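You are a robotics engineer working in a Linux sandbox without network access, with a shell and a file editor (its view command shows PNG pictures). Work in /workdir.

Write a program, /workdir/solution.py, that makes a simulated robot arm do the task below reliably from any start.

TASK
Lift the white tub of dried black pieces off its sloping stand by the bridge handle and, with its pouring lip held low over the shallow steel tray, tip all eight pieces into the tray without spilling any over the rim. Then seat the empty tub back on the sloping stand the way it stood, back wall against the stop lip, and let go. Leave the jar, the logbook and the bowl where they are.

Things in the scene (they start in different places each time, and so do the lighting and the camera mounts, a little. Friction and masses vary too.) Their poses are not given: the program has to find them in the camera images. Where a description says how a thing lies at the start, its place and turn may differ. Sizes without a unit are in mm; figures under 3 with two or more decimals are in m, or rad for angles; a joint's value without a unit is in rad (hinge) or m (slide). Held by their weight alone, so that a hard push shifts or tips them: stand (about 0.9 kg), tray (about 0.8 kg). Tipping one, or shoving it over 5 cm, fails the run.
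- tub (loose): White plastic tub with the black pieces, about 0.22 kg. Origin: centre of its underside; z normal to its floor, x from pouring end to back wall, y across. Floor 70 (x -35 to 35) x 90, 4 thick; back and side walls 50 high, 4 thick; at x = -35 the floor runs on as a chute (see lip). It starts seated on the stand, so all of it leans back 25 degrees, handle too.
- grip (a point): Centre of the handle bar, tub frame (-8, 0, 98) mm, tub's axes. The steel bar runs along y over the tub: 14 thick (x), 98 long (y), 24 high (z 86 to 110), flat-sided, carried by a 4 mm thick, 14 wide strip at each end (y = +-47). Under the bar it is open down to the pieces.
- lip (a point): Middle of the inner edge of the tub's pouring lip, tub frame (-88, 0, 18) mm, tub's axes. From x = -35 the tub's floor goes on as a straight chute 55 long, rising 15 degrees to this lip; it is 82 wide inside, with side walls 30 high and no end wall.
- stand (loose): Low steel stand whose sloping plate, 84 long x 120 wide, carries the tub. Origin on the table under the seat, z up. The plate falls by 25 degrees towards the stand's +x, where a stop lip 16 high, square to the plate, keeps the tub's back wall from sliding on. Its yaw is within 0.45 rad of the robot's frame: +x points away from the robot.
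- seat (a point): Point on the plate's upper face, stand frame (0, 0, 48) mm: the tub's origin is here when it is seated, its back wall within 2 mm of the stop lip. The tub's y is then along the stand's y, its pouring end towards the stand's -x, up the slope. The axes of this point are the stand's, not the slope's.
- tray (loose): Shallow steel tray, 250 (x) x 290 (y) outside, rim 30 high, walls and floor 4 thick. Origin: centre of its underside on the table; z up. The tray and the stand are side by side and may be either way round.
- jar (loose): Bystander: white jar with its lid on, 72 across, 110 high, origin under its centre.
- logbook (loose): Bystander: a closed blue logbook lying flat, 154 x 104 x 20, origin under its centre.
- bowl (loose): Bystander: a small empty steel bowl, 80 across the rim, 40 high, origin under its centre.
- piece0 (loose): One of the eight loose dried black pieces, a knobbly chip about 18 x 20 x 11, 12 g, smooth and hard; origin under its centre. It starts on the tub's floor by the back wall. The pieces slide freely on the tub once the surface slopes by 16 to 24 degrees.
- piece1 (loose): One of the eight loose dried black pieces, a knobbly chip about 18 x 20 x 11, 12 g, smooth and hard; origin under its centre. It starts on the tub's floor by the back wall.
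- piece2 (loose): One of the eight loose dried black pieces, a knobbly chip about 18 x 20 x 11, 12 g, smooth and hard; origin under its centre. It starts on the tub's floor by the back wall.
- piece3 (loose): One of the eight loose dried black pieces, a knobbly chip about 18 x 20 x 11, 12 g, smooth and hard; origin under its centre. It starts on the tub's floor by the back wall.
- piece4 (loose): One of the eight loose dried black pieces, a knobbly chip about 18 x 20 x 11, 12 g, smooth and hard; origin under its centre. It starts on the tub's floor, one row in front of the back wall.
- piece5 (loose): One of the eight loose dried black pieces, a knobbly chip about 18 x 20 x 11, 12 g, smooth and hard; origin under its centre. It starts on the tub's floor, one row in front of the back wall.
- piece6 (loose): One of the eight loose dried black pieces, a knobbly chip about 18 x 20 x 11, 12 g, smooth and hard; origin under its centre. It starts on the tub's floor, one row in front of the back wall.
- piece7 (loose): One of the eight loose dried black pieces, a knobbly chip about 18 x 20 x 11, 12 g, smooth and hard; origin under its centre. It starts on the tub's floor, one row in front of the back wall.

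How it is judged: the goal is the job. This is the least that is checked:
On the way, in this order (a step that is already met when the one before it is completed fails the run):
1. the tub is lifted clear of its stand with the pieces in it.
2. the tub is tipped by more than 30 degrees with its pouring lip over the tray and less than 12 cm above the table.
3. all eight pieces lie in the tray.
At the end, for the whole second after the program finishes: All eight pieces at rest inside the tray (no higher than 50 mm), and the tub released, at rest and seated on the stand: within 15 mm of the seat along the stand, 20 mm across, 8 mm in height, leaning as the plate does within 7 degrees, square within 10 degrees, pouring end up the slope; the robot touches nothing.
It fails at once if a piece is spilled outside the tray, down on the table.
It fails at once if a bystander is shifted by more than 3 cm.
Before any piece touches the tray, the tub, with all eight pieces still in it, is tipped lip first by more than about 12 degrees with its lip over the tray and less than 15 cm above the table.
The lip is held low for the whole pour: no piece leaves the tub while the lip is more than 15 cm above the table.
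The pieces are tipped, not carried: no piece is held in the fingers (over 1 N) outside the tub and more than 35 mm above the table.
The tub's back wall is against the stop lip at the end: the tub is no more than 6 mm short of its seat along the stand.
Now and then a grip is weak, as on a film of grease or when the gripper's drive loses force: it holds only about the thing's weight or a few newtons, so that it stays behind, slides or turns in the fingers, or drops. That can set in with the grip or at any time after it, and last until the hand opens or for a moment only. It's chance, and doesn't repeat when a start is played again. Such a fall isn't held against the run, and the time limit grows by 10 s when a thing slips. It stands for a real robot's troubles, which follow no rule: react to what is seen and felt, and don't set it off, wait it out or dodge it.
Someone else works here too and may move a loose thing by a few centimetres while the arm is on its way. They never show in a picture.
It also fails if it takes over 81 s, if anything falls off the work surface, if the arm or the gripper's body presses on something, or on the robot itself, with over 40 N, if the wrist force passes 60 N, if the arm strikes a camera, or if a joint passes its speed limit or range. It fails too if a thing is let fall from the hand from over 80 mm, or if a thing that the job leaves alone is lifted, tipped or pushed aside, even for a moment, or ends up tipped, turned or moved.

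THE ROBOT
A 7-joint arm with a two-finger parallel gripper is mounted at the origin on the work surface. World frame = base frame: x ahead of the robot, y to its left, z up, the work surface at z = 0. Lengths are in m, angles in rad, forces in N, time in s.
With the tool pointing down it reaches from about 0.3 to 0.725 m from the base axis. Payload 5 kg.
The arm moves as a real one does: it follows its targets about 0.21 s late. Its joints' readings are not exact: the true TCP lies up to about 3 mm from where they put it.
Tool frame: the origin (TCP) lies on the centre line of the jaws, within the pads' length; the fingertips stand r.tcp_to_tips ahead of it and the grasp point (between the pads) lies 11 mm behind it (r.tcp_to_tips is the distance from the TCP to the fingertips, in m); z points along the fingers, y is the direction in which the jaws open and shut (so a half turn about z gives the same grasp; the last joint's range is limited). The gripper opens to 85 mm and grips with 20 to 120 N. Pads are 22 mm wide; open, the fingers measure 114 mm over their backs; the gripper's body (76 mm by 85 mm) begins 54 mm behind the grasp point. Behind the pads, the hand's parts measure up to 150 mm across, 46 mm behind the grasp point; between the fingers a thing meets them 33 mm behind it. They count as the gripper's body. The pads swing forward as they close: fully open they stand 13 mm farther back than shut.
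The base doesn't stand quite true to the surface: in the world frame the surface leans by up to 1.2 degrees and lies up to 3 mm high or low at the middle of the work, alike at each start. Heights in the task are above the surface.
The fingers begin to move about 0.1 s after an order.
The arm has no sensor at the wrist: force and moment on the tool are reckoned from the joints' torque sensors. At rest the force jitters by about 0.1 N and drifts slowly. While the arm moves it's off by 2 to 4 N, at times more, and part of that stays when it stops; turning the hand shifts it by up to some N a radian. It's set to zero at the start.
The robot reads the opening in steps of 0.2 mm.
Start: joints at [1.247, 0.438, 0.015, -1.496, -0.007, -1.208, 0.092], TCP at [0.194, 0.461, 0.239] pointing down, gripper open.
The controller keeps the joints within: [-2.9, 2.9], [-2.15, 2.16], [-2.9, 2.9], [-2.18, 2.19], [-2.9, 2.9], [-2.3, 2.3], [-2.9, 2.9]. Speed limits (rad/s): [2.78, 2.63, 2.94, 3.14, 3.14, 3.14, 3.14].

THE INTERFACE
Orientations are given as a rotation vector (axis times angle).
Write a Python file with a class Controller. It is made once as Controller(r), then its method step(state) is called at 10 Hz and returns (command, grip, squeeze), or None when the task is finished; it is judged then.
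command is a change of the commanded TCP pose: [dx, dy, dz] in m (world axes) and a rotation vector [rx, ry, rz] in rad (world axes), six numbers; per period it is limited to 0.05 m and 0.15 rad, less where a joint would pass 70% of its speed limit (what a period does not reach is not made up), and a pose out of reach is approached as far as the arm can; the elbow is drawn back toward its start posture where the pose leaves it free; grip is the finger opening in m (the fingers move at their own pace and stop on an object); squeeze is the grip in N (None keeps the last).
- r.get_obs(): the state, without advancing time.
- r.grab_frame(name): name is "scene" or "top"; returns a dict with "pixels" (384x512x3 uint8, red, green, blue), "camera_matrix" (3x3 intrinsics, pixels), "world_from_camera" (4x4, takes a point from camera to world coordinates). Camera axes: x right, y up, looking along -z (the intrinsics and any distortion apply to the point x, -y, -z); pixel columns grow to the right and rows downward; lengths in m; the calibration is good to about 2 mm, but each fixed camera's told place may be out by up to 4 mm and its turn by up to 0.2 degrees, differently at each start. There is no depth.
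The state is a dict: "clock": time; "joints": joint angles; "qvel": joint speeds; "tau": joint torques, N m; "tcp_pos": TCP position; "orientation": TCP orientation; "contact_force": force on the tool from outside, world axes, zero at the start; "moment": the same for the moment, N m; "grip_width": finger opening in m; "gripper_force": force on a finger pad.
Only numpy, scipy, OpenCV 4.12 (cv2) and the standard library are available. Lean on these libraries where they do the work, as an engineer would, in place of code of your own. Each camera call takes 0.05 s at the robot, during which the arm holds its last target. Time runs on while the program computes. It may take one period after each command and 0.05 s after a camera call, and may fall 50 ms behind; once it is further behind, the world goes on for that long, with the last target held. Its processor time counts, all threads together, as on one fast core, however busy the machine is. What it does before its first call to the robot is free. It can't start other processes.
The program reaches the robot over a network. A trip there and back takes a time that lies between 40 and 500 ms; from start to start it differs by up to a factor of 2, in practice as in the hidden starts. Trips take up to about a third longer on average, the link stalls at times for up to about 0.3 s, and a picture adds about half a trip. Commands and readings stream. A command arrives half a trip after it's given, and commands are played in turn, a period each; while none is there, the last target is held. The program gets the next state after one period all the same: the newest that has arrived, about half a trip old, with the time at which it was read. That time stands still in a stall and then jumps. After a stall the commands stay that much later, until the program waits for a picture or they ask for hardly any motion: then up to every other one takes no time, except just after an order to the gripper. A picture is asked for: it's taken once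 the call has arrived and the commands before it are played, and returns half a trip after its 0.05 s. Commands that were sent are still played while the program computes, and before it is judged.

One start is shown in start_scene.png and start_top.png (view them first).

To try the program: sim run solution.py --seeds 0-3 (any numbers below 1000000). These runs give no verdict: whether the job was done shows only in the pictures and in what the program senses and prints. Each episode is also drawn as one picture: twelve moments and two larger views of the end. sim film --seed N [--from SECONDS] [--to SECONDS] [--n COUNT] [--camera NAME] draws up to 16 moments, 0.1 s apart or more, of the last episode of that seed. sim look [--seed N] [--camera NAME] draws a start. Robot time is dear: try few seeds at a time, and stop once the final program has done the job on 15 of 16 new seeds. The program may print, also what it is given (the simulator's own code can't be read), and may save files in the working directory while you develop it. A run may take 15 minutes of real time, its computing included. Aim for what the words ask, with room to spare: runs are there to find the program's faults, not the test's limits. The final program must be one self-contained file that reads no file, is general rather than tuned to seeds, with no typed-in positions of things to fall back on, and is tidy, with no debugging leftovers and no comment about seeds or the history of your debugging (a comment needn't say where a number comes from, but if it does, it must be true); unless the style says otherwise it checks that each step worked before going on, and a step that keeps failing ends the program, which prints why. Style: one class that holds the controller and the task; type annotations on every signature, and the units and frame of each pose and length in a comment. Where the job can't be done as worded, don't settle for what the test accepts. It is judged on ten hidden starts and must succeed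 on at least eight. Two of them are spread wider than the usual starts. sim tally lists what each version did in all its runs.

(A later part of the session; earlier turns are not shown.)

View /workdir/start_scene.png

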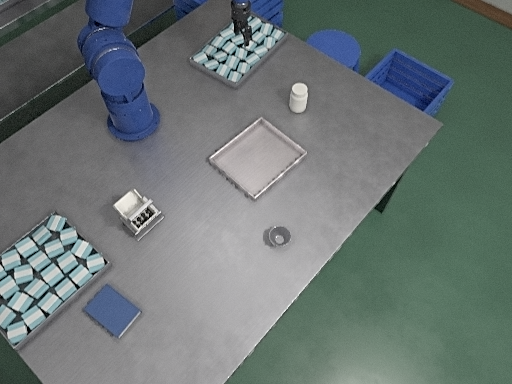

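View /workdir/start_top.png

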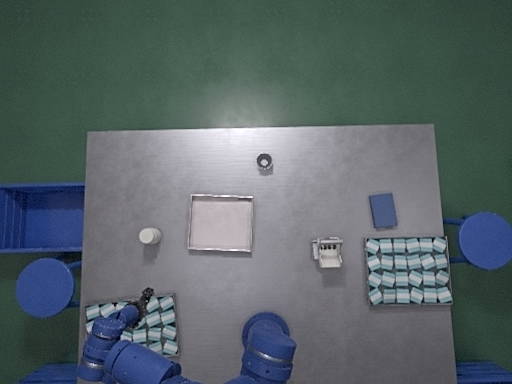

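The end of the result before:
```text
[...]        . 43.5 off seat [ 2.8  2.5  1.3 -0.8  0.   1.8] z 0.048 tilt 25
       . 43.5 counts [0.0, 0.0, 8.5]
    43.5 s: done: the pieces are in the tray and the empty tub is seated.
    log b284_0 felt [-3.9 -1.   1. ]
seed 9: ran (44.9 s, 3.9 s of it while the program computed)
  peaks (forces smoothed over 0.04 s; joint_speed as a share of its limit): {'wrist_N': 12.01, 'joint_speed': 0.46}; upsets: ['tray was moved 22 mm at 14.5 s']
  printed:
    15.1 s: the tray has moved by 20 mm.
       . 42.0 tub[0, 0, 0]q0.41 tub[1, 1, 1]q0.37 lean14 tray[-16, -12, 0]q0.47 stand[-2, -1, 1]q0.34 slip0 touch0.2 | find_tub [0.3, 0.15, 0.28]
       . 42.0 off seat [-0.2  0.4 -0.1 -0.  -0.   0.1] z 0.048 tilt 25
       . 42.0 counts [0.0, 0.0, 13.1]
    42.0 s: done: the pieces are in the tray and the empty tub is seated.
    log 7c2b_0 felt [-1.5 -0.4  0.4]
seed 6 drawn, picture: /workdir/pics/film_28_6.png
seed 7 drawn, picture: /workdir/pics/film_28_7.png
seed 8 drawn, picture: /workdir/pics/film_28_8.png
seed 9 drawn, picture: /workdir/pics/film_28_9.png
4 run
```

```bash
cd /workdir && wc -l solution.py && sed -n 1,420p solution.py
```

```bash
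cd /workdir && sed -n 420,1000p solution.py
```

```bash
cd /workdir && cat dev/wrap.py dev/off.py dev/lg.py; sim tally
```

```text
923 solution.py
"""Pour the pieces from the tub into the tray, then seat the tub on its stand again.

The tub, the stand and the tray are found by fitting box models to the camera pictures.
The handle leans away from the robot, and at a far stand the wrist cannot get in line with
it. So the hand comes down more steeply, rocks the tub forward on its front edge between
loosely closed jaws until the bar is square to the pads, and only then clamps. Seating is
the reverse: front edge down, rock back, then slide until the stop lip is felt.

Conventions: lengths in m, angles in rad, forces in N, times in s, unless marked otherwise.
A pose is a 4x4 matrix that takes points from the named thing's frame to the world frame,
unless another frame is named. A model is an (n, 4, 4) stack of maps from the cube [-1, 1]^3
to the thing's frame, one for each box. An InterruptedError is a setback that the task
recovers from; a RuntimeError ends it.
"""
from collections.abc import Callable, Generator, Sequence
from itertools import product
from typing import Any

import cv2
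import numpy as np
from scipy.optimize import brentq
from scipy.spatial.transform import Rotation

Array = np.ndarray
View = dict[str, Array]               # one prepared camera picture, see Controller._view
Steps = Generator[None, None, None]   # part of the task; it yields once per control period

PERIOD = 0.1                          # s
ATTEMPTS = 4
TIME_LIMIT, SLIP_GRACE = 81.0, 10.0   # s; the limit grows by the second when the tub slips
SEAT_TIME, SURVEY_TIME = 22.0, 8.0    # s to pick and seat the tub; s to stand back and look

# The things. Points are in m in the tub's frame.
BAR = (-0.008, 0.0, 0.098)            # centre of the handle bar
LIP = (-0.088, 0.0, 0.018)            # middle of the pouring lip
FRONT_EDGE = (-0.035, 0.0, 0.0)       # middle of the edge that the tub rocks on
BAR_THICK, BAR_HIGH = 0.014, 0.024    # m along the tub's x and z
TRAY_FLOOR, PIECE_HEIGHT = 0.004, 0.011   # m

# The arm.
SHOULDER_HEIGHT, UPPER_ARM, FOREARM, WRIST_TO_TCP = 0.331, 0.420, 0.341, 0.351   # m
ELBOW_OFFSET = 0.017                  # m along the axes of joints 2 and 4, taken together
WRIST_OFFSET = -0.060                 # m along the axis of joint 6
REACH = 0.738                         # m from shoulder to wrist with the elbow still bent
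EASY_LOW = np.array([-2.6, -1.8, -1.0, -2.0, -1.9, -2.1, -2.6])   # rad; joint ranges well
EASY_HIGH = np.array([2.6, 1.8, 1.0, -0.55, 1.9, -0.4, 2.6])      # off limits and singularities
TURN_SPEED = 0.9                      # rad/s, peak
PAD_CENTRE = 0.011                    # m from the TCP back to the grasp point
OPEN, AJAR, LOOSE, SHUT = 0.085, 0.070, 0.017, 0.0   # m between the pads
SQUEEZE = 80.0                        # N

# Picking up. Heights of the pads are over the bar's centre, against the tool's z.
GRIP_LEAN = np.radians(19)            # most that the tub leans back when it is clamped
MOST_SKEW = np.radians(28)            # most that the hand's pitch is changed to gain reach
HOVER, DEEP, SHALLOW = 0.055, -0.007, 0.003   # m; pads' height on approach, astride, clamped
FEEL_OFFSET = 0.010                   # m along the tub's x, so that the front pad touches first
FEEL_STEP, FEEL_FORCE = 0.003, 0.04   # m of opening per period; N on a pad
ROCK_PLAY = 0.003                     # m of opening beyond what the bar takes
LIFT = 0.045                          # m, world z
CARRY_HEIGHT = 0.065                  # m, least world z of the tub's origin after the lift

# Pouring.
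POUR_TILT = np.radians(52)            # the chute then falls by 37 degrees
LIP_TILTS, LIP_HEIGHTS = np.radians([0, 30, 42]), (0.083, 0.054, 0.037)   # rad; m, world z
LIP_AHEAD, PARK_AHEAD = 0.005, 0.03   # m; lip past the tray's centre to pour; to put down

# Seating.
BESIDE_STAND = (-0.05, 0.0, 0.1)      # m, stand frame: tub's origin while the stand is in view
SHORT_OF_SEAT = 0.010                 # m up the slope where the tub is put down
TOUCH_DOUBT = 0.008                   # m, world z, either side of the expected touch
TOUCH_STEP, TOUCH_FORCE = 0.0004, 5.0   # m per period; N on the tool
SLIDE_PLAY = 0.0016                   # m of opening beyond what the bar takes
SLIDE_STEP, STOP_FORCE = 0.0006, 1.6  # m per period; N on a pad, less than shifts the stand
SLIDE_LENGTH, EASE_BACK = 0.018, 0.009   # m along the stand's x
SEATED = np.array([0.007, 0.015, 0.007, *np.radians([6, 6, 8])])   # m and rad, seat frame

# Vision.
WORK_AREA = ((0.27, -0.52, 0.0), (0.8, 0.52, 0.0))   # m, world: corners of the area searched
ANY_WAY = np.eye(6)                   # freedoms of a fit, as columns of shift and turn (world)
ON_TABLE = ANY_WAY[:, (0, 1, 5)]
CUBE = np.array([(*corner, 1.0) for corner in product((-1, 1), repeat=3)])
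SHADE_SCALE = 0.04                    # log brightness; larger misfits count as outliers
GOOD_FIT, SURE_FIT = 0.15, 0.26       # share of the picture's detail that a model explains
PIECE_DARKNESS = 0.8                  # log brightness below that of the floor a piece lies on
PIECE_AREA = 1.1e-4                   # m^2 of one piece that show as dark as that


class Controller:
    """Finds the things, plans, and plays the task one control period at a time."""

    def __init__(self, r: Any) -> None:
        self.robot = r
        self._build_models()
        self.state = r.get_obs()
        self.lookout = self._tcp()          # TCP pose that leaves both cameras a free view
        self.target = self._tcp()           # TCP pose wanted at the end of this period
        self.sent = self._tcp()             # TCP pose commanded so far
        self.opening = OPEN                 # m
        self.least_pad_force: float | None = None   # N; None unless the tub is clamped
        self.poured = False
        self.deadline = TIME_LIMIT          # s on the robot's clock
        self.camera_shift = {"scene": np.zeros(3), "top": np.zeros(3)}   # m, world
        self.tub = self.stand = self.tray = np.eye(4)   # poses at rest, as the cameras see them
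        self.felt = np.zeros(3)             # m, world: where things are felt, less where seen
        self.grasp = np.eye(4)              # TCP pose in the tub's frame
        self.job = self._job()

    def step(self, state: dict[str, Any]) -> tuple[Array, float, float] | None:
        """Return the TCP change (m and rad, world axes), the opening (m) and the squeeze (N)."""
        self.state = state
        try:
            next(self.job)
        except StopIteration:
            return None
        except (RuntimeError, InterruptedError) as reason:
            print(f"Giving up: {reason}.")
            return None
        change = self._difference(self.sent, self.target)
        self.sent = self.target
        return change, self.opening, SQUEEZE

    # ------------------------------------------------------------------ the task

    def _job(self) -> Steps:
        """Do the task; after a setback, put things right and go on from where they stand."""
        self._first_survey()
        for _ in range(ATTEMPTS):
            if self.state["clock"] > self.deadline - SEAT_TIME:
                raise RuntimeError("there is no time left for another attempt")
            try:
                yield from self._pick_up()
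                if not self.poured:
                    yield from self._pour()
                yield from self._seat()
            except InterruptedError as setback:
                self._note(setback)
                if (yield from self._rescue()):
                    continue
            yield from self._let_go()
            if self.state["clock"] > self.deadline - SURVEY_TIME:
                raise RuntimeError("there is no time left to check the result")
            yield from self._move(self.lookout, 0.45)
            yield from self._settle()
            if self._survey():
                self._note("done: the pieces are in the tray and the empty tub is seated")
                return
        raise RuntimeError(f"the job is not done after {ATTEMPTS} attempts")

    def _pick_up(self) -> Steps:
        """Straddle the bar, feel for it, rock the tub square to the jaws, clamp and lift."""
        yield from self._straddle()
        felt = yield from self._feel_for_bar()
        if not self.felt.any():
            self.felt = felt
        tub = self._pose(felt) @ self.tub
        rock = self._rock_angle(tub)
        yield from self._move(self._hand_at(tub, rock, DEEP), 0.04)
        yield from self._rock(tub, (0.0, rock), (DEEP, SHALLOW))
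        yield from self._settle()
        self.opening = SHUT
        self.grasp = self._astride(np.eye(4), 0.0, SHALLOW)
        yield from self._until(lambda: self.state["gripper_force"] > SQUEEZE / 2, 1.0)
        self.least_pad_force = SQUEEZE / 2
        rise = max(LIFT, CARRY_HEIGHT - tub[2, 3])
        yield from self._move(self._pose((0, 0, rise)) @ self.target, 0.08)
        yield from self._settle()

    def _straddle(self) -> Steps:
        """Bring the open jaws round the bar, looking again above it and on arrival."""
        for _ in range(3):
            self.opening = OPEN
            skew = self._rock_angle(self.tub)
            above = self._hand_at(self.tub, skew, HOVER)
            yield from self._move(above, 0.4)
            yield from self._settle()
            if self._follow_tub():
                continue
            self.opening = AJAR
            astride = self._hand_at(self.tub, skew, DEEP) @ self._pose((0, FEEL_OFFSET, 0))
            yield from self._move(astride, 0.09)
            yield from self._settle()
            if not self._follow_tub():
                return
            self.opening = OPEN
            yield from self._move(above, 0.1)
        raise InterruptedError("the tub does not stay where it was seen")

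    def _feel_for_bar(self) -> Generator[None, None, Array]:
        """Close until the front pad touches; return the bar's place less the seen (m, world)."""
        while self.state["gripper_force"] < FEEL_FORCE:
            if self.state["grip_width"] < LOOSE + 0.001:
                raise InterruptedError("the bar was not felt between the jaws")
            self.opening = max(self.opening - FEEL_STEP, LOOSE)
            yield from self._wait(PERIOD)
        tcp = self._tcp()
        span = self._bar_span(self.tub, tcp)
        self.opening = max(self.opening, span + 2 * ROCK_PLAY)
        middle = (tcp[:, 3] - self.tub @ [*BAR, 1]) @ tcp[:, 1]
        return (middle - (self.state["grip_width"] + FEEL_STEP / 2 - span) / 2) * tcp[:3, 1]

    def _rock(self, tub: Array, angles: tuple[float, float],
              heights: tuple[float, float]) -> Steps:
        """Rock a resting tub (its pose when flat) between two angles (rad) with the back pad.

        Meanwhile the pads go from one height (m) over the bar to another. They must slide up
        the bar: sliding down, they wedge the tub against the plate and drag the stand along.
        """
        def poses(k: float) -> tuple[Array, Array]:
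            angle, height = (np.interp(k, (0, 1), ends) for ends in (angles, heights))
            rocked = self._rocked(tub, angle)
            return rocked, self._hand_at(rocked, max(angles) - angle, height)

        yield from self._follow(lambda k: poses(k)[1], 0.8 + 2.5 * max(angles),
                                lambda k: self._bar_span(*poses(k)) + ROCK_PLAY)

    def _pour(self) -> Steps:
        """Carry the tub over the tray, tip it about its lip and bring it level again."""
        heading = self._pour_heading(self._yaw(self._held()))
        yield from self._move(self._pouring(heading, 0.0), 0.3)
        yield from self._settle()
        views = self._past(self._held(), self._look())
        self.tray = self._track(views, self.tray_model, self.tray, 0.012, "tray")
        heading = self._pour_heading(heading)
        yield from self._move(self._pouring(heading, 0.0), 0.1)
        yield from self._follow(lambda k: self._pouring(heading, k * POUR_TILT), 3.8)
        yield from self._wait(0.8)
        self.poured = True
        yield from self._follow(lambda k: self._pouring(heading, (1 - k) * POUR_TILT), 2.0)

    def _seat(self) -> Steps:
        """Carry the tub to the stand, see that it is empty and where the stand is, and seat it."""
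        beside = self._pose(self.felt) @ self.stand @ self._pose(BESIDE_STAND) @ self.grasp
        yield from self._move(beside, 0.3)
        yield from self._settle()
        views = self._look()
        past_tub = self._past(self._held(), views)
        self.stand = self._track(past_tub, self.stand_model, self.stand, 0.007, "stand")
        if self.poured and self._pieces_in_tub(self._held(), views):
            self._note("there still seem to be pieces in the tub")
            self.poured = False
        yield from self._put_on_stand(self._slip(views))
        yield from self._slide_home()

    def _put_on_stand(self, slip: float) -> Steps:
        """Put the front edge on the plate, uphill of the seat, and let the tub rock back flat.

        The tub may hang lower in the jaws than planned by slip (m).
        """
        uphill = self._on_plate(-SHORT_OF_SEAT)
        rock = self._rock_angle(uphill)
        rocked = self._rocked(uphill, rock)
        yield from self._put_down(rocked, slip)
        height = min((np.linalg.inv(rocked) @ self.target)[2, 3] + PAD_CENTRE - BAR[2], 0.01)
        yield from self._rock(uphill, (rock, 0.0), (height, height + 0.02 * rock))
        self.tub = self.stand @ self.seat

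    def _put_down(self, tub: Array, early: float) -> Steps:
        """Lower the tub to a pose until it touches, up to early (m) too soon; loosen the jaws."""
        goal, doubt = tub @ self.grasp, TOUCH_DOUBT + early
        height = np.clip(self.target[2, 3] - goal[2, 3], doubt, max(doubt, LIFT))
        yield from self._move(self._pose((0, 0, height)) @ goal, 0.15)
        yield from self._settle()
        idle = self.state

        def touches() -> bool:
            # The tool's force is noisy in motion; a true push also adds to the pads' force.
            push = self.state["contact_force"][2] - idle["contact_force"][2]
            on_pads = self.state["gripper_force"] > idle["gripper_force"] + 0.25
            return push > TOUCH_FORCE * (1 if on_pads else 2)

        down = np.array([0, 0, -TOUCH_STEP])
        if not (yield from self._creep(down, height + TOUCH_DOUBT, height - doubt, touches)):
            self._note("the tub was not felt to touch down; the grip may be slippery")
        self.least_pad_force = None
        self.opening = LOOSE
        self.target = self._tcp()

    def _slide_home(self) -> Steps:
        """Slide the tub to the stop lip, in jaws that are too close for it to tip over."""
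        seated = self._on_plate(0.0)
        start = self._hand_at(seated, self._rock_angle(seated), 0.0)
        span = self._bar_span(seated, start)
        yield from self._follow(lambda _: start, 0.8, lambda _: span + 2 * SHORT_OF_SEAT)
        yield from self._settle()
        yield from self._follow(lambda _: start, 0.6, lambda _: span + SLIDE_PLAY)
        outward = self.stand[:3, 0]   # level, so that the pads slide up the bar
        if not (yield from self._creep(SLIDE_STEP * outward, SLIDE_LENGTH, 0.0,
                                       lambda: self.state["gripper_force"] > STOP_FORCE)):
            self._note("the stop lip was not felt")
        end = self._pose(EASE_BACK * (np.array([0, 0, 0.5]) - outward)) @ self._tcp()
        yield from self._follow(lambda _: end, 0.7, lambda _: span + 0.008)
        yield from self._follow(lambda _: end, 0.6, lambda _: 0.05)

    def _rescue(self) -> Generator[None, None, bool]:
        """If the tub is still in the jaws, put it down close by; True if it awaits a new grip."""
        if self.least_pad_force is None:
            return False
        self.least_pad_force = 0.0
        held = self._held()
        to_stand, to_tray = (np.hypot(*(held - at)[:2, 3]) for at in (self.stand, self.tray))
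        try:
            if to_tray < to_stand:
                yield from self._park_in_tray(self._yaw(held))
            elif self.poured or to_stand > 0.04:
                yield from self._seat()
            else:
                yield from self._put_on_stand(0.0)
        except InterruptedError as setback:
            self._note(setback)
            return False
        if self.poured and self._on_stand():
            return False
        yield from self._let_go()
        return True

    def _park_in_tray(self, heading: float) -> Steps:
        """Stand the tub in the tray with its x at the yaw given (rad); pieces may lie under it."""
        yield from self._move(self._pouring(heading, 0.0), 0.2)
        tub = (self._pose(self.tray[:3, 3], (0, 0, heading))
               @ self._pose((-PARK_AHEAD - LIP[0], 0, TRAY_FLOOR)))
        yield from self._put_down(tub, PIECE_HEIGHT)
        self.tub = self._pose(-self.felt) @ tub

    def _let_go(self) -> Steps:
        """Open the hand, unless it is empty already, and draw it back clear of the handle."""
        self.least_pad_force = None
        if self.state["grip_width"] > BAR_THICK / 2:
            self.opening = OPEN
            yield from self._wait(0.4)
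        between_pads = self.target @ np.linalg.inv(self._astride(np.eye(4), 0.0, 0.0))
        yield from self._move(self._hand_at(between_pads, 0.0, HOVER), 0.12)

    def _note(self, event: object) -> None:
        """Print an event with the time."""
        print(f"{self.state['clock']:.1f} s: {event}.")

    # ------------------------------------------------------------------ looking and checking

    def _first_survey(self) -> None:
        """Search the whole work area for the loaded stand and the tray."""
        views = self._look()
        middle = self._pose(np.mean(WORK_AREA, axis=0))
        span = np.ptp(WORK_AREA, axis=0)[:2] / 2
        model, poses, best = self.loaded_stand_model, None, GOOD_FIT
        for rough in self._candidates(views, model, self._turned(middle, 0.6, 0.12), span, 8):
            # The cameras may disagree by a centimetre, so each is fitted on its own.
            found, qualities = zip(*(self._find([view], model, rough, 0.018, 0.08)
                                     for view in views))
            if np.mean(qualities) > best:
                poses, best = found, np.mean(qualities)
            if best > SURE_FIT:
                break
        if poses is None:
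            raise RuntimeError("the tub on its stand is not to be seen")
        self.stand = self._moved(poses[0], self._difference(*poses) / 2)
        self.tub = self.stand @ self.seat
        self.camera_shift = {name: self.stand[:3, 3] - pose[:3, 3]
                             for name, pose in zip(self.camera_shift, poses)}
        starts = self._candidates(views, self.tray_model, self._turned(middle, 1.6, 0.1), span, 5)
        self.tray, quality = self._best_fit(views, self.tray_model, starts, ON_TABLE)
        if quality < GOOD_FIT:
            raise RuntimeError("the tray is not to be seen")

    def _survey(self) -> bool:
        """Find everything again and say whether the job is done."""
        views = self._look()
        self.tub = self._find_tub(views)
        past_tub = self._past(self.tub, views)
        self.tray = self._track(past_tub, self.tray_model, self.tray, 0.012, "tray")
        if not self._seated():
            self.stand = self._track(past_tub, self.stand_model, self.stand, 0.004, "stand")
        self.poured = not self._pieces_in_tub(self.tub, views)
        if not (self.poured and self._seated()):
            self._note("the tub is not seated" if self.poured else "the tub is not empty")
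            return False
        if self._count_pieces(past_tub, self.tray @ self.tray_model, 1) < 4:
            raise RuntimeError("the tub is seated and empty, but few pieces show in the tray")
        return True

    def _seated(self) -> bool:
        """Whether the tub was last seen on its seat."""
        off = self._difference(np.eye(4), np.linalg.inv(self.stand @ self.seat) @ self.tub)
        return bool(np.all(np.abs(off) < SEATED))

    def _on_stand(self) -> bool:
        """Whether the tub was last seen anywhere on its stand."""
        return np.linalg.norm(self._difference(self.stand @ self.seat, self.tub)[:3]) < 0.03

    def _watch_grip(self) -> None:
        """Raise a setback if the tub should be firmly clamped but is not."""
        if self.least_pad_force is None:
            return
        if self.state["grip_width"] < BAR_THICK / 2:
            self.tub = self._held()
            self.least_pad_force = None
            self.deadline = TIME_LIMIT + SLIP_GRACE
            raise InterruptedError("the tub has slipped out of the jaws")
        if self.state["gripper_force"] < self.least_pad_force:
            raise InterruptedError("the grip has gone weak")

    def _follow_tub(self) -> bool:
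        """Look for the resting tub, with its stand if it is on it; True if it has moved."""
        on_stand = self._on_stand()
        base = self.stand if on_stand else self.tub
        model = np.linalg.inv(base) @ self.tub @ self._tub_as_filled()
        if on_stand:
            model = np.concatenate([model, self.stand_model])
        found = self._track(self._look(), model, base, 0.007, "tub")
        if found is base:
            return False
        self.tub = found @ np.linalg.inv(base) @ self.tub
        if on_stand:
            self.stand = found
        return True

    def _track(self, views: Sequence[View], model: Array, pose: Array, slack: float,
               name: str) -> Array:
        """A thing's pose: the old one, unless it is clearly seen more than slack (m) from it."""
        found, quality = self._find(views, model, pose, 0.06, 0.3)
        change = self._difference(pose, found)
```

```text
        change = self._difference(pose, found)
        distance = np.linalg.norm(change[:3])
        if quality < GOOD_FIT:
            self._note(f"the {name} is hard to make out; going by where it was last seen")
        elif distance > slack or abs(change[5]) > 0.08:
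            self._note(f"the {name} has moved by {1000 * distance:.0f} mm")
            return found
        return pose

    def _find_tub(self, views: Sequence[View]) -> Array:
        """Pose of the tub: on the plate, or upright or leaning near where it left the hand."""
        model, seated, span = self._tub_as_filled(), self.stand @ self.seat, (0.13, 0.13)
        upright = self._pose((*self.tub[:2, 3], TRAY_FLOOR / 2), (0, 0, self._yaw(self.tub)))
        starts = self._candidates(views, model, self._turned(upright, 0.9, 0.15), span, 5)
        pose, quality = max(self._find(views, model, seated, 0.05, 0.2),
                            self._best_fit(views, model, starts, ON_TABLE), key=lambda fit: fit[1])
        leaning = [turned @ self._pose((0, 0, 0.015), tilt)
                   for turned in self._turned(upright, 0.6, 0.2)
                   for tilt in ((0.3, 0, 0), (-0.3, 0, 0), (0, 0.35, 0), (0, -0.28, 0))]
        perched = self._rocked(seated, np.radians(13))   # its back on top of the stop lip
        starts = [pose, perched, *self._candidates(views, model, leaning, span, 5)]
        free_pose, free_quality = self._best_fit(views, model, starts, ANY_WAY)
        if free_quality > 1.25 * quality:
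            pose, quality = free_pose, free_quality
        if quality < GOOD_FIT or pose[2, 2] < np.cos(np.radians(40)):
            raise RuntimeError("the tub is not seen standing upright, so it cannot be picked up")
        return pose

    def _slip(self, views: Sequence[View]) -> float:
        """How far (m) the tub seems to have slid out of the jaws. A swing goes into the grasp."""
        _, jaws, down = self._tcp()[:3, :3].T
        at_bar = self._held() @ self._pose(BAR)
        model = self._pose(np.negative(BAR)) @ self._tub_as_filled()
        axes = np.array([[*down, 0, 0, 0], [0, 0, 0, *jaws]]).T
        starts = [self._moved(at_bar, axes @ guess)
                  for guess in ((0, 0), (0.01, 0), (0.02, 0), (0.01, 0.15), (0.01, -0.15))]
        seen, quality = self._best_fit(views, model, starts, axes)
        slide, swing = self._difference(at_bar, seen) @ axes
        if quality > SURE_FIT and abs(swing) > np.radians(8):
            self._note("the tub has swung in the jaws")
            swung = self._moved(at_bar, axes @ (0, swing))
            self.grasp = self._pose(BAR) @ np.linalg.inv(swung) @ self._held() @ self.grasp
        return np.clip(slide, 0, BAR_HIGH)

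    def _pieces_in_tub(self, tub: Array, views: Sequence[View]) -> bool:
        """Whether anything black shows on the floor or the chute of the tub at this pose."""
        return self._count_pieces(views, tub @ self.tub_model, 2) > 0.6

    def _count_pieces(self, views: Sequence[View], boxes: Array, floors: int) -> float:
        """Roughly how many pieces lie on top of the first few boxes (world), by dark area."""
        area = 0.0   # m^2, in the view that shows most
        for view in views:
            window = self._window(view, boxes, 2)
            faces, depth = self._render(view, boxes, window, 1)
            floor = np.isin(faces, 3 * np.arange(1, floors + 1)) * view["free"][window]
            floor = cv2.erode(floor, np.ones((3, 3))) > 0
            if floor.sum() > 30:
                grey = view["log"][window].mean(axis=2)
                dark = floor & (grey < np.percentile(grey[floor], 60) - PIECE_DARKNESS)
                area = max(area, np.sum((depth[dark] / view["focal"]) ** 2))
        return area / PIECE_AREA

    # ------------------------------------------------------------------ planning

    def _held(self) -> Array:
        """Pose of the tub in the hand, as the cameras should see it."""
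        return self._pose(-self.felt) @ self._tcp() @ np.linalg.inv(self.grasp)

    def _on_plate(self, downhill: float) -> Array:
        """Pose, as the arm would feel it, of the tub flat on the plate downhill (m) of its seat."""
        return self._pose(self.felt) @ self.stand @ self.seat @ self._pose((downhill, 0, 0))

    def _rocked(self, tub: Array, angle: float) -> Array:
        """The tub's pose after tipping it lip first by an angle (rad) on its front edge."""
        return tub @ self._pose(FRONT_EDGE, (0, -angle, 0)) @ self._pose(np.negative(FRONT_EDGE))

    def _astride(self, tub: Array, skew: float, height: float) -> Array:
        """TCP pose with the pads a height (m) over the bar, pitched toward the lip by skew (rad).

        The tool's y points toward the tub's back wall.
        """
        jaws = np.array([[0, 1, 0, 0], [1, 0, 0, 0], [0, 0, -1, height - PAD_CENTRE], [0, 0, 0, 1]])
        return tub @ self._pose(BAR, (0, -skew, 0)) @ jaws

    def _hand_at(self, tub: Array, skew: float, height: float) -> Array:
        """As _astride, but with as much more skew as brings the TCP pose within reach."""
        skew = self._in_reach(lambda more: self._astride(tub, more, height), skew)
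        return self._astride(tub, skew, height)

    def _rock_angle(self, tub: Array) -> float:
        """How far (rad) to rock a resting tub so that it can be clamped and lifted within reach."""
        def lifted(rock: float) -> Array:
            return self._pose((0, 0, LIFT)) @ self._astride(self._rocked(tub, rock), 0.0, 0.0)

        return self._in_reach(lifted, max(np.arcsin(-tub[2, 0]) - GRIP_LEAN, 0.0))

    @staticmethod
    def _in_reach(tcp_at: Callable[[float], Array], least: float) -> float:
        """The smallest angle (rad), from least on, at which the TCP pose is within reach."""
        def excess(angle: float) -> float:
            wrist = tcp_at(angle) @ [0, 0, -WRIST_TO_TCP, 1]
            return np.linalg.norm(wrist[:3] - [0, 0, SHOULDER_HEIGHT]) - REACH

        if excess(least) <= 0:
            return least
        if excess(least + MOST_SKEW) > 0:
            raise RuntimeError("the tub or its stand is out of reach")
        return brentq(excess, least, least + MOST_SKEW, xtol=1e-4)

    @staticmethod
    def _bar_span(tub: Array, tcp: Array) -> float:
        """Room (m) that the bar takes between the pads, for these poses of tub and TCP."""
        return np.abs(tcp[:3, 1] @ tub[:3, :3]) @ [BAR_THICK, 0, BAR_HIGH]

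    def _pouring(self, heading: float, tilt: float) -> Array:
        """TCP pose with the lip over the tray, the tub at a yaw and a forward tilt (rad)."""
        height = np.interp(tilt, LIP_TILTS, LIP_HEIGHTS)
        lip = (self._pose(self.tray[:3, 3], (0, 0, heading))
               @ self._pose((-LIP_AHEAD, 0, height), (0, -tilt, 0)))
        return lip @ self._pose(np.negative(LIP)) @ self.grasp

    def _pour_heading(self, wanted: float) -> float:
        """The tub's yaw (rad) nearest to the wanted one at which the arm can pour at ease."""
        def cost(heading: float) -> float:
            joints = np.array([self._joints(self._pouring(heading, tilt))
                               for tilt in np.linspace(0, POUR_TILT, 5)])
            strain = np.maximum(np.maximum(EASY_LOW - joints, joints - EASY_HIGH), 0).max(axis=0)
            return 20 * strain.sum() + abs(heading - wanted)

        return min(wanted + np.arange(-22, 23) * 0.12, key=cost)

    @staticmethod
    def _joints(tcp: Array) -> Array:
        """Joint angles (rad) for a TCP pose, with joint 3 at zero and the wrist bent down."""
        tool = tcp[:3, :3] @ np.diag([-1, -1, 1])
        wrist = tcp[:3, 3] - WRIST_TO_TCP * tool[:, 2] - [0, 0, SHOULDER_HEIGHT]   # m, from the shoulder
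        x, y, z = wrist
        for _ in range(4):   # the wrist's offset turns with joint 5, which depends on the rest
            base = np.arctan2(y, x) - np.arcsin(ELBOW_OFFSET / np.hypot(x, y))
            out = x * np.cos(base) + y * np.sin(base)
            elbow = np.arccos(np.clip((out ** 2 + z ** 2 - UPPER_ARM ** 2 - FOREARM ** 2)
                                      / (2 * UPPER_ARM * FOREARM), -1, 1))
            shoulder = np.arctan2(out, z) - np.arctan2(FOREARM * np.sin(elbow),
                                                       UPPER_ARM + FOREARM * np.cos(elbow))
            forearm = Rotation.from_euler("ZY", (base, shoulder + elbow)).as_matrix()
            hand = forearm.T @ tool
            roll = np.arctan2(hand[1, 2], hand[0, 2])
            x, y, z = wrist - WRIST_OFFSET * forearm @ [-np.sin(roll), np.cos(roll), 0]
        bend, spin = np.arccos(np.clip(hand[2, 2], -1, 1)), np.arctan2(hand[2, 1], -hand[2, 0])
        return np.array([base, shoulder, 0, -elbow, roll, -bend, spin])

    # ------------------------------------------------------------------ motion

    def _wait(self, seconds: float) -> Steps:
        """Let control periods pass, watching the grip."""
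        for _ in range(round(seconds / PERIOD)):
            yield
            self._watch_grip()

    def _until(self, condition: Callable[[], bool], seconds: float) -> Steps:
        """Hold still until the condition is met, for at most the time given."""
        for _ in range(round(seconds / PERIOD)):
            if condition():
                return
            yield from self._wait(PERIOD)

    def _follow(self, path: Callable[[float], Array], seconds: float,
                opening: Callable[[float], float] | None = None) -> Steps:
        """Merge into the TCP poses path(0..1) and, if given, the openings (m) opening(0..1)."""
        offset = self._difference(path(0.0), self.target)
        wider = self.opening - opening(0.0) if opening else 0.0
        count = max(round(seconds / PERIOD), 1)
        for k in (1 - np.cos(np.pi * np.arange(1, count + 1) / count)) / 2:
            self.target = self._moved(path(k), (1 - k) * offset)
            if opening:
                self.opening = opening(k) + (1 - k) * wider
            yield from self._wait(PERIOD)

    def _move(self, goal: Array, speed: float) -> Steps:
        """Move the TCP in a straight line to the goal pose at a peak speed (m/s)."""
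        change = self._difference(self.target, goal)
        seconds = max(np.linalg.norm(change[:3]) / speed, np.linalg.norm(change[3:]) / TURN_SPEED)
        if seconds > 1e-4:
            yield from self._follow(lambda _: goal, max(np.pi / 2 * seconds, 0.4))

    def _creep(self, step: Array, distance: float, free: float,
               arrived: Callable[[], bool]) -> Generator[None, None, bool]:
        """Move by step (m, world) a period until arrived, for at most distance (m); say if it did.

        The first part of the way, free (m), is taken faster.
        """
        length, gone = np.linalg.norm(step), 0.0
        while gone < distance:
            clock = self.state["clock"]
            yield from self._wait(PERIOD)
            if arrived():
                return True
            if self.state["clock"] > clock:   # no going on blind while the link stalls
                stride = np.clip(0.2 * (free - gone), length, 0.005)
                self.target = self._pose(step * stride / length) @ self.target
                gone += stride
        yield from self._until(arrived, 0.5)
        return arrived()

    def _settle(self) -> Steps:
        """Wait until the arm is at its target, making up for commands that were cut short."""
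        def within(tolerance: float) -> bool:
            miss = self._difference(self._tcp(), self.target) * [1, 1, 1, 0.2, 0.2, 0.2]   # m
            return np.linalg.norm(miss) < tolerance

        for _ in range(2):
            yield from self._until(lambda: within(0.002), 0.7)
            yield from self._until(lambda: within(0.005), 0.7)
            if within(0.005):
                return
            goal = self.target
            if np.linalg.norm(self.state["contact_force"]) > 15:
                self.target = self._tcp()
                raise InterruptedError("something is in the arm's way")
            self.sent = self.target = self._tcp()
            yield from self._move(goal, 0.05)
        raise InterruptedError("the arm does not get to its target")

    # ------------------------------------------------------------------ models

    def _build_models(self) -> None:
        """Make the box models; all sizes here are in mm, in each thing's own frame."""
        box = self._box
        self.seat = self._pose((0, 0, 0.048), (0, np.radians(25), 0))   # seated tub, stand frame
        chute = self._pose((-0.035, 0, 0.004), (0, np.radians(15), 0))   # its root, tub frame
        tub = [box((-35, 31), (-41, 41), (0, 4)), chute @ box((-55, 0), (-41, 41), (-4, 0)),
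               box((31, 35), (-41, 41), (0, 50)), box((-15, -1), (-49, 49), (86, 110))]
        stand = [self.seat @ box((-42, 42), (-60, 60), (-5, 0)),
                 self.seat @ box((36, 41), (-60, 60), (0, 16)), box((-48, 48), (-65, 65), (0, 4))]
        tray = [box((-121, 121), (-141, 141), (0, 4))]
        for side in (-1, 1):
            leg = (48 * side, 56 * side)
            tub += [box((-35, 35), (41 * side, 45 * side), (0, 50)),
                    chute @ box((-55, 0), (41.1 * side, 44.9 * side), (-4, 30)),
                    box((-15, -1), (45 * side, 49 * side), (28, 86))]
            stand += [box((-38, -30), leg, (4, 58)), box((26, 34), leg, (4, 29))]
            tray += [box((121 * side, 125 * side), (-145, 145), (0, 30)),
                     box((-121, 121), (141 * side, 145 * side), (0, 30))]
        self.tub_model, self.stand_model, self.tray_model = map(np.array, (tub, stand, tray))
        self.full_tub_model = np.array(tub + [box((-3, 31), (-41, 41), (4, 12))])
        self.loaded_stand_model = np.concatenate([self.seat @ self.full_tub_model, stand])

    def _tub_as_filled(self) -> Array:
        """The tub's model, with the pieces in it until they are poured."""
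        return self.tub_model if self.poured else self.full_tub_model

    def _hand_model(self) -> Array:
        """Boxes (tool frame) that cover the gripper at its present opening."""
        pad = 500 * self.state["grip_width"]   # mm from the tool's axis
        boxes = [self._box((-38, 38), (-43, 43), (-200, -65))]
        for side in (-1, 1):
            boxes += [self._box((-12, 12), (side * pad, side * (pad + 16)), (-35, 8)),
                      self._box((-19, 19), (side * pad, side * (pad + 34)), (-60, -35)),
                      self._box((-19, 19), (0, side * (62 + pad / 3)), (-105, -60))]
        return np.array(boxes)

    @staticmethod
    def _box(*spans: tuple[float, float]) -> Array:
        """Map from the cube [-1, 1]^3 to a box (m), given its x, y and z spans in mm."""
        ends = np.array(spans) / 1000
        box = np.diag([*np.ptp(ends, axis=1) / 2, 1.0])
        box[:3, 3] = ends.mean(axis=1)
        return box

    # ------------------------------------------------------------------ vision

    def _look(self) -> list[View]:
        """Take a picture with each camera; the arm must be at rest."""
        return [self._view(self.robot.grab_frame(name), shift)
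                for name, shift in self.camera_shift.items()]

    def _view(self, frame: dict[str, Any], shift: Array) -> View:
        """Prepare a picture from a camera whose told place is corrected by shift (m, world)."""
        camera = self._pose(shift) @ frame["world_from_camera"] @ np.diag([1.0, -1, -1, 1])
        projection = frame["camera_matrix"] @ np.linalg.inv(camera)[:3]   # world m to pixels
        pixels = np.asarray(frame["pixels"], np.float32)
        arm = (pixels[..., 2] > 1.5 * pixels[..., 0] + 8).astype(np.uint8)   # it is blue
        arm = cv2.morphologyEx(arm, cv2.MORPH_OPEN, np.ones((3, 3)))
        arm = cv2.morphologyEx(arm, cv2.MORPH_CLOSE, np.ones((7, 7)))
        view = {"projection": projection, "eye": camera[:3, 3], "log": np.log(pixels + 20),
                "focal": frame["camera_matrix"][0, 0], "free": 1 - cv2.dilate(arm, np.ones((3, 3)))}
        return self._hide(view, self._tcp() @ self._hand_model())

    def _hide(self, view: View, boxes: Array) -> View:
        """The view with the pixels of the boxes (world) left out."""
        hidden = np.zeros_like(view["free"])
        for corners in self._project(view, self._corners(boxes)):
            cv2.fillConvexPoly(hidden, cv2.convexHull(np.rint(corners).astype(np.int32)), 1)
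        return {**view, "free": view["free"] * (1 - cv2.dilate(hidden, np.ones((3, 3))))}

    def _past(self, tub: Array, views: Sequence[View]) -> list[View]:
        """The views with the tub at this pose left out."""
        return [self._hide(view, tub @ self.tub_model) for view in views]

    def _window(self, view: View, boxes: Array, margin: int) -> tuple[slice, slice]:
        """Rows and columns of the picture around the boxes (world); margin in pixels."""
        pixels = self._project(view, self._corners(boxes)).reshape(-1, 2)[:, ::-1]
        size = np.array(view["free"].shape)
        low = np.clip(pixels.min(axis=0) - margin, 0, size - 8).astype(int)
        high = np.clip(pixels.max(axis=0) + margin + 2, low + 8, size).astype(int)
        return slice(low[0], high[0]), slice(low[1], high[1])

    def _render(self, view: View, boxes: Array, window: tuple[slice, slice],
                fine: int) -> tuple[Array, Array]:
        """Cast fine x fine rays per pixel: face numbers (0 for none) and depths (m)."""
        rows, cols = ((part.start - 0.5 + (np.arange((part.stop - part.start) * fine) + 0.5) / fine)
                      .astype(np.float32) for part in window)
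        faces = np.zeros((len(rows), len(cols)), np.int32)
        depth = np.full(faces.shape, 9.0, np.float32)
        to_box = np.linalg.inv(boxes)
        rays = (to_box[:, :3, :3] @ np.linalg.inv(view["projection"][:, :3])).astype(np.float32)
        eyes = (to_box[:, :3] @ [*view["eye"], 1]).astype(np.float32)
        for i, corners in enumerate(self._project(view, self._corners(boxes))):
            across = slice(*np.searchsorted(cols, (corners[:, 0].min(), corners[:, 0].max())))
            down = slice(*np.searchsorted(rows, (corners[:, 1].min(), corners[:, 1].max())))
            a, b, c = rays[i].T[..., None, None]
            eye = eyes[i][:, None, None]
            with np.errstate(divide="ignore", invalid="ignore"):
                per_unit = 1 / (a * cols[across] + (b * rows[down, None] + c))
                middle, half = -eye * per_unit, np.abs(per_unit)
                enters, leave = middle - half, (middle + half).min(axis=0)
            enter = enters.max(axis=0)
            hit = (enter < leave) & (enter < depth[down, across])
            depth[down, across][hit] = enter[hit]
            faces[down, across][hit] = 1 + 3 * i + enters[:, hit].argmax(axis=0)
        return faces, depth

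    @staticmethod
    def _detail(image: Array, free: Array) -> Array:
        """Band-pass an (h, w, n) image over its free pixels, which removes smooth lighting."""
        weight = free.astype(np.float32)[..., None]
        stack = np.concatenate([image * weight, weight], axis=2)
        sharp, soft = (cv2.GaussianBlur(stack, (size, size), sigma)
                       for size, sigma in ((3, 0.6), (9, 1.8)))
        return weight * (sharp[..., :-1] / (sharp[..., -1:] + 1e-6)
                         - soft[..., :-1] / (soft[..., -1:] + 1e-6))

    def _compare(self, view: View, boxes: Array, pivot: Array) -> tuple[Array, Array, Array]:
        """Paint the boxes (world) with the face colours that match the picture best.

        Returns the detail explained and the detail present, and the normal equations for a
        small shift (m) and turn (rad) of the boxes about the pivot (m), all in world axes.
        """
        window, fine, count = self._window(view, boxes, 3), 3, 3 * len(boxes) + 1
        free = view["free"][window]
        faces, depth = self._render(view, boxes, window, fine)
        pixel = np.arange(free.size).reshape(free.shape).repeat(fine, 0).repeat(fine, 1)
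        cover = np.bincount((pixel * count + faces).ravel(), minlength=free.size * count)
        cover = cover.reshape(*free.shape, count).astype(np.float32) / fine ** 2
        shown = cover.sum(axis=(0, 1)) > 0.5
        shown[0] = True
        basis = self._detail(cover[..., shown], free).reshape(free.size, -1)
        seen = self._detail(view["log"][window], free).reshape(free.size, 3)
        near = cv2.erode(depth, np.ones((4 * fine + 1,) * 2))[1::fine, 1::fine].ravel()
        inside = (near < 8) * free.ravel()
        ridge = np.diag([0.01] + [0.1] * (basis.shape[1] - 1))
        weight = inside.astype(np.float32)
        for _ in range(2):
            weighted = basis.T * weight
            to_colours = np.linalg.inv(weighted @ basis + ridge).astype(np.float32) @ weighted
            painted = basis @ (to_colours @ seen)
            misfit = np.mean((seen - painted) ** 2, axis=1) / SHADE_SCALE ** 2
            weight = (inside / (1 + misfit)).astype(np.float32)
        present = np.log1p(np.mean(seen ** 2, axis=1) / SHADE_SCALE ** 2) @ inside
        explained = present - np.log1p(misfit) @ inside

        matrix = view["projection"][:, :3]
        rows, cols = np.mgrid[window].reshape(2, -1, 1)
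        rays = np.hstack([cols, rows, np.ones_like(rows)]) @ np.linalg.inv(matrix).T
        levers = view["eye"] + rays * near[:, None] - pivot
        slopes = np.gradient(painted.reshape(*free.shape, 3), axis=(0, 1))
        jacobian = np.zeros((free.size, 3, 6))
        for slope, coordinate, row in zip(slopes, (rows, cols), (matrix[1], matrix[0])):
            flow = (row - coordinate * matrix[2]) / near[:, None]   # pixels per m
            jacobian -= slope.reshape(-1, 3, 1) * np.hstack([flow, np.cross(levers, flow)])[:, None]
        jacobian = jacobian.reshape(-1, 18).astype(np.float32)
        jacobian = (jacobian - basis @ (to_colours @ jacobian)).reshape(-1, 6)   # colours adapt
        weighted = jacobian.T * (weight * cv2.erode(free, np.ones((3, 3))).ravel()).repeat(3)
        return np.array([explained, present]), weighted @ jacobian, weighted @ (seen - painted).ravel()

    def _refine(self, views: Sequence[View], model: Array, pose: Array, axes: Array,
                rounds: int) -> tuple[Array, Array]:
        """Improve a pose along the given twists (6 x n: shift in m, turn in rad, world axes)."""
        for _ in range(rounds):
            parts = [self._compare(view, pose @ model, pose[:3, 3]) for view in views]
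            detail, hessian, gradient = (sum(part) for part in zip(*parts))
            hessian = hessian + np.diag([300.0] * 3 + [0.5] * 3)
            change = 1.5 * axes @ np.linalg.solve(axes.T @ hessian @ axes, axes.T @ gradient)
            pose = self._moved(pose, change)
            if np.linalg.norm(change * [1, 1, 1, 0.07, 0.07, 0.07]) < 2e-4:
                break
        return pose, detail

    def _candidates(self, views: Sequence[View], model: Array, guesses: Sequence[Array],
                    span: tuple[float, float], count: int) -> list[Array]:
        """Slide each guessed pose over +-span (m, world x and y); keep the best edge matches."""
        pitch = np.clip(max(span) / 15, 0.002, 0.009)   # m between trial places
        grid = np.stack(np.meshgrid(*(np.arange(-s, s + 1e-6, pitch) for s in span)), axis=-1)
        shifts = grid.reshape(-1, 2).astype(np.float32)
        scores = np.zeros((len(guesses), len(shifts)))
        for view in views:
            grey = view["log"].mean(axis=2)
            slope = cv2.Scharr(grey, -1, 1, 0) + 1j * cv2.Scharr(grey, -1, 0, 1)
            edges = slope ** 2 / (np.abs(slope) ** 2 + 1.0) * cv2.erode(view["free"], np.ones((3, 3)))
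            edges = cv2.GaussianBlur(np.dstack([edges.real, edges.imag]), (0, 0), 0.8)
            for score, guess in zip(scores, guesses):
                points, turns = self._outline(view, guess @ model)
                moved = (view["projection"][:, :2] @ shifts.T).astype(np.float32)
                u, v, w = points[:, :, None] + moved[:, None, :]
                found = cv2.remap(edges, u / w, v / w, cv2.INTER_LINEAR)
                score += (turns.real @ found[..., 0] + turns.imag @ found[..., 1]) / len(turns)
        best = []
        origins = np.array([guess[:2, 3] for guess in guesses])
        for _ in range(count):
            i, j = np.unravel_index(scores.argmax(), scores.shape)
            best.append(self._pose((*shifts[j], 0)) @ guesses[i])
            for k, guess in enumerate(guesses):
                if np.trace(guess[:3, :3].T @ guesses[i][:3, :3]) > 1 + 2 * np.cos(0.17):
                    gap = shifts + origins[k] - best[-1][:2, 3]
                    scores[k, np.hypot(*gap.T) < 2.1 * pitch] = -np.inf
        return best

    def _outline(self, view: View, boxes: Array) -> tuple[Array, Array]:
        """Points on the visible edges (3 x n, homogeneous pixels) and their doubled angles."""
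        window = self._window(view, boxes, 2)
        faces, depth = self._render(view, boxes, window, 1)
        turns = np.zeros(faces.shape, np.complex64)
        for face in np.flatnonzero(np.bincount(faces.ravel()) > 15):
            patch = cv2.GaussianBlur((faces == face).astype(np.float32), (3, 3), 0)
            turns += (cv2.Scharr(patch, -1, 1, 0) + 1j * cv2.Scharr(patch, -1, 0, 1)) ** 2
        rows, cols = np.nonzero(np.abs(turns) > 0.3 * np.abs(turns).max())
        some = np.linspace(0, len(rows) - 1, 150).astype(int)
        rows, cols = rows[some], cols[some]
        points = np.array([cols + window[1].start, rows + window[0].start, np.ones_like(rows)])
        points = points * cv2.erode(depth, np.ones((5, 5)))[rows, cols]
        return points.astype(np.float32), turns[rows, cols] / np.abs(turns[rows, cols])

    def _best_fit(self, views: Sequence[View], model: Array, starts: Sequence[Array],
                  axes: Array) -> tuple[Array, float]:
        """Refine several poses; return the best and the share of the detail that it explains."""
        fits = [self._refine(views, model, start, axes, 4) for start in starts]
        pose = max(fits, key=lambda fit: fit[1][0] ** 2 / (fit[1][1] + 30))[0]
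        pose, (explained, present) = self._refine(views, model, pose, axes, 8)
        return pose, explained / (present + 30)

    def _find(self, views: Sequence[View], model: Array, guess: Array, span: float,
              turn: float) -> tuple[Array, float]:
        """Best fit within span (m, world x and y) and turn (rad, yaw) of the guessed pose."""
        guesses = self._turned(guess, turn, min(turn, 0.1))
        starts = self._candidates(views, model, guesses, (span, span), 4)
        return self._best_fit(views, model, [guess, *starts], ON_TABLE)

    def _turned(self, pose: Array, span: float, step: float) -> list[Array]:
        """The pose turned about the vertical through its origin, over +-span (rad)."""
        return [self._moved(pose, np.array([0, 0, 0, 0, 0, yaw]))
                for yaw in np.arange(-span, span + 1e-6, step)]

    # ------------------------------------------------------------------ geometry

    def _tcp(self) -> Array:
        """The measured TCP pose."""
        return self._pose(self.state["tcp_pos"], self.state["orientation"])

    @staticmethod
    def _pose(shift: Sequence[float] = (0, 0, 0), turn: Sequence[float] = (0, 0, 0)) -> Array:
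        """Pose from a position (m) and a rotation vector (rad)."""
        pose = np.eye(4)
        pose[:3, :3] = Rotation.from_rotvec(np.array(turn, float)).as_matrix()
        pose[:3, 3] = shift
        return pose

    @classmethod
    def _moved(cls, pose: Array, change: Array) -> Array:
        """The pose shifted (m) and turned about its own origin (rad), both in world axes."""
        moved = cls._pose(pose[:3, 3] + change[:3], change[3:])
        moved[:3, :3] = moved[:3, :3] @ pose[:3, :3]
        return moved

    @staticmethod
    def _difference(start: Array, end: Array) -> Array:
        """The change (m and rad, world axes) that takes one pose to another."""
        turn = Rotation.from_matrix(end[:3, :3] @ start[:3, :3].T).as_rotvec()
        return np.concatenate([end[:3, 3] - start[:3, 3], turn])

    @staticmethod
    def _yaw(pose: Array) -> float:
        """Heading (rad) of a pose's x axis in the world."""
        return np.arctan2(pose[1, 0], pose[0, 0])

    @staticmethod
    def _corners(boxes: Array) -> Array:
        """Corners of the boxes, (n, 8, 3), in m in the boxes' frame."""
        return CUBE @ boxes[:, :3].transpose(0, 2, 1)

    @staticmethod
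    def _project(view: View, points: Array) -> Array:
        """Pixel columns and rows of points (m, world)."""
        image = points @ view["projection"][:, :3].T + view["projection"][:, 3]
        return image[..., :2] / image[..., 2:]
```

```text
import sys,pickle,hashlib,os
sys.path.insert(0,'/workdir')
import numpy as np, solution as S
class Rec:
    def __init__(s,r,o): s.r=r; s.o=o; s.pics=[]
    def get_obs(s): return s.r.get_obs()
    def grab_frame(s,n):
        f=s.r.grab_frame(n); o=s.o
        s.pics.append(dict(name=n,frame=f,state=dict(o.state),phase=o.phase(),**{k:getattr(o,k) for k in ('tub','stand','tray','grasp','felt','camera_shift','poured')})); return f
class Controller(S.Controller):
    def __init__(s,r):
        s.log=[]; super().__init__(Rec(r,s))
    def phase(s):
        g=s.job; n=[]
        f=sys._getframe()
        while f:
            if f.f_code.co_filename.endswith('solution.py'): n.insert(0,f.f_code.co_name)
            f=f.f_back
        if len(n)>1: return '/'.join(n[2:-1])
        n=[]
        while g is not None and g.gi_frame is not None:
            n.append(f'{g.gi_code.co_name}:{g.gi_frame.f_lineno}'); g=g.gi_yieldfrom
        return '/'.join(x for x in n[1:] if not x.startswith('_wait'))
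    def tamper(s,out): return out
    def step(s,st):
        out=super().step(st)
        if out is not None: out=s.tamper(out)
        s.log.append((dict(st),s.target,s.opening,s.phase(),0))
        if out is None:
            h=hashlib.md5(np.asarray(s.robot.pics[1]['frame']['world_from_camera']).tobytes()).hexdigest()[:4]
            k=0
            while os.path.exists(f'/workdir/logs/{h}_{k}.pkl'): k+=1
            pickle.dump((s.log,s.robot.pics),open(f'/workdir/logs/{h}_{k}.pkl','wb')); print('log',f'{h}_{k}','felt',(s.felt*1000).round(1))
        return out

    def dbg(s,*a): print('   .',round(s.state['clock'],1),*a)
    def _track(s,views,model,pose,slack,name):
        s._fits=[]; o=super()._track(views,model,pose,slack,name); f,q=s._fits[-1]
        s.tr=getattr(s,'tr',[])+[f"{name}{(s._difference(pose,f)[[0,1,5]]*[1000,1000,57]).round(0).astype(int).tolist()}q{q:.2f}"]; return o
    def _best_fit(s,*a):
        o=super()._best_fit(*a); s._fits=getattr(s,'_fits',[])+[o]; return o
    def _find_tub(s,views):
        s._fits=[]
        try: p=super()._find_tub(views)
        finally: s.dbg(' '.join(getattr(s,'tr',[])),'| find_tub',[round(float(q),2) for _,q in s._fits]); s.tr=[]
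        s.dbg('off seat',(s._difference(np.eye(4),np.linalg.inv(s.stand@s.seat)@p)*[1000,1000,1000,57,57,57]).round(1),'z',round(p[2,3],3),'tilt',round(np.degrees(np.arccos(min(1,p[2,2])))))
        return p
    def _count_pieces(s,v,b,f):
        n=super()._count_pieces(v,b,f); s.cnt=getattr(s,'cnt',[])+[round(float(n),1)]
        if f==1: s.dbg('counts',s.cnt)
        return n
    def _slip(s,v):
        o=super()._slip(v); s.tr.append(f'slip{o*1000:.0f}'); return o
    def _put_down(s,tub,early):
        yield from super()._put_down(tub,early); s.tr.append(f'touch{(s.state["tcp_pos"][2]-(tub@s.grasp)[2,3])*1000:.1f}')
    def _pick_up(s):
        yield from super()._pick_up(); s.tr.append(f'lean{np.degrees(np.arcsin(-s._held()[2,0])):.0f}')
import sys,os,pickle,time; os.environ['OMP_NUM_THREADS']=os.environ['OPENBLAS_NUM_THREADS']='1'
sys.path[:0]=['/workdir','/workdir/dev']
import numpy as np,cv2; cv2.setNumThreads(1)
import solution as S
np.set_printoptions(precision=2,suppress=True,linewidth=200)
class Fake:
    def __init__(s,o,fr): s.o=o; s.fr=fr
    def get_obs(s): return s.o
    def grab_frame(s,n): return s.fr[n]
def ctl(i,k=0):
    o,fr=pickle.load(open(f'/workdir/data/s{i}.pkl','rb'))
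    return S.Controller(Fake(o,{n:fr[n][k] for n in fr}))
yaw=lambda T:np.arctan2(T[1,0],T[0,0])
def overlay(c,v,boxes,h=34,size=440,center=None,draw=True):
    u=c._project(v,boxes[:,:3,3].mean(0) if center is None else center).astype(int); u=np.clip(u,h,[512-h,384-h])
    w=(slice(u[1]-h,u[1]+h),slice(u[0]-h,u[0]+h)); z=max(1,round(size/2/h))
    im=(np.exp(v['log'][w])-20)[:,:,::-1].copy(); im[v['free'][w]==0]*=[.5,1,1]; im[v['free'][w]==0]+=[0,30,30]
    im=cv2.resize(im,None,fx=z,fy=z,interpolation=cv2.INTER_CUBIC); im=np.clip(im*min(2,255/im.max()),0,255).astype(np.uint8)
    lab,_=c._render(v,boxes,w,z)
    if draw: im[(lab!=np.roll(lab,1,0))|(lab!=np.roll(lab,1,1))]=(0,0,255)
    return cv2.resize(im,(size,size),interpolation=cv2.INTER_AREA)
def sheet(ims,path,n=4):
    ims=list(ims)
    while len(ims)%n: ims.append(ims[0]*0)
    cv2.imwrite(path,np.vstack([np.hstack(ims[j:j+n]) for j in range(0,len(ims),n)]))
def looks(name):
    log,pics=pickle.load(open(f'/workdir/logs/{name}.pkl','rb')); out=[]
    for a,b in zip(pics[::2],pics[1::2]):
        c=S.Controller(Fake(a['state'],{'scene':a['frame'],'top':b['frame']}))
        for k in ('tub','stand','tray','grasp','felt','camera_shift','poured'): setattr(c,k,a[k])
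        out.append((a['phase'],c))
    return out
import sys,pickle,numpy as np
from scipy.spatial.transform import Rotation as Rot
np.set_printoptions(precision=1,suppress=True,linewidth=200)
log,pics=pickle.load(open(f'/workdir/logs/{sys.argv[1]}.pkl','rb'))
a,b=(float(x) for x in sys.argv[2:4]) if len(sys.argv)>2 else (-1,-1)
last=''
for st,T,g,ph,m in log:
    if a<=st['clock']<=b or (a<0 and ph!=last):
        print(f"{st['clock']:.2f}",(st['tcp_pos']*1000).round(0),(T[:3,3]-st['tcp_pos'])*1000,'F',st['contact_force'],f"g {g*1000:.0f} w {st['grip_width']*1000:.1f} f {st['gripper_force']:.2f}",ph[:44])
    last=ph
Q=np.array([l[0]['joints'] for l in log]); print(Q.min(0).round(2).tolist(),Q.max(0).round(2).tolist())
version 1, dev/collect.py: 2 runs, on seeds 0-1; peak wrist force 0 N, highest fall 0 mm, largest shift of a thing to be left alone 0 mm
version 2, dev/collect.py: 10 runs, on seeds 2-11; peak wrist force 0 N, highest fall 0 mm, largest shift of a thing to be left alone 0 mm
version 3, dev/explore.py: 1 runs, on seeds 3; peak wrist force 44 N, highest fall 12 mm, largest shift of a thing to be left alone 0 mm
version 4, dev/wrap.py: 2 runs, on seeds 1,10; peak wrist force 14 N, highest fall 18 mm, largest shift of a thing to be left alone 0 mm
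version 5, dev/wrap.py: 6 runs, on seeds 1-5,10; peak wrist force 57 N, highest fall 31 mm, largest shift of a thing to be left alone 0 mm
version 6, dev/x1.py: 1 runs, on seeds 10; peak wrist force 13 N, highest fall 0 mm, largest shift of a thing to be left alone 0 mm
version 7, dev/x1.py: 2 runs, on seeds 5,10; peak wrist force 14 N, highest fall 0 mm, largest shift of a thing to be left alone 0 mm
version 8, dev/wrap.py: 4 runs, on seeds 6-9; peak wrist force 12 N, highest fall 35 mm, largest shift of a thing to be left alone 0 mm
The program as it stands hasn't run.
```

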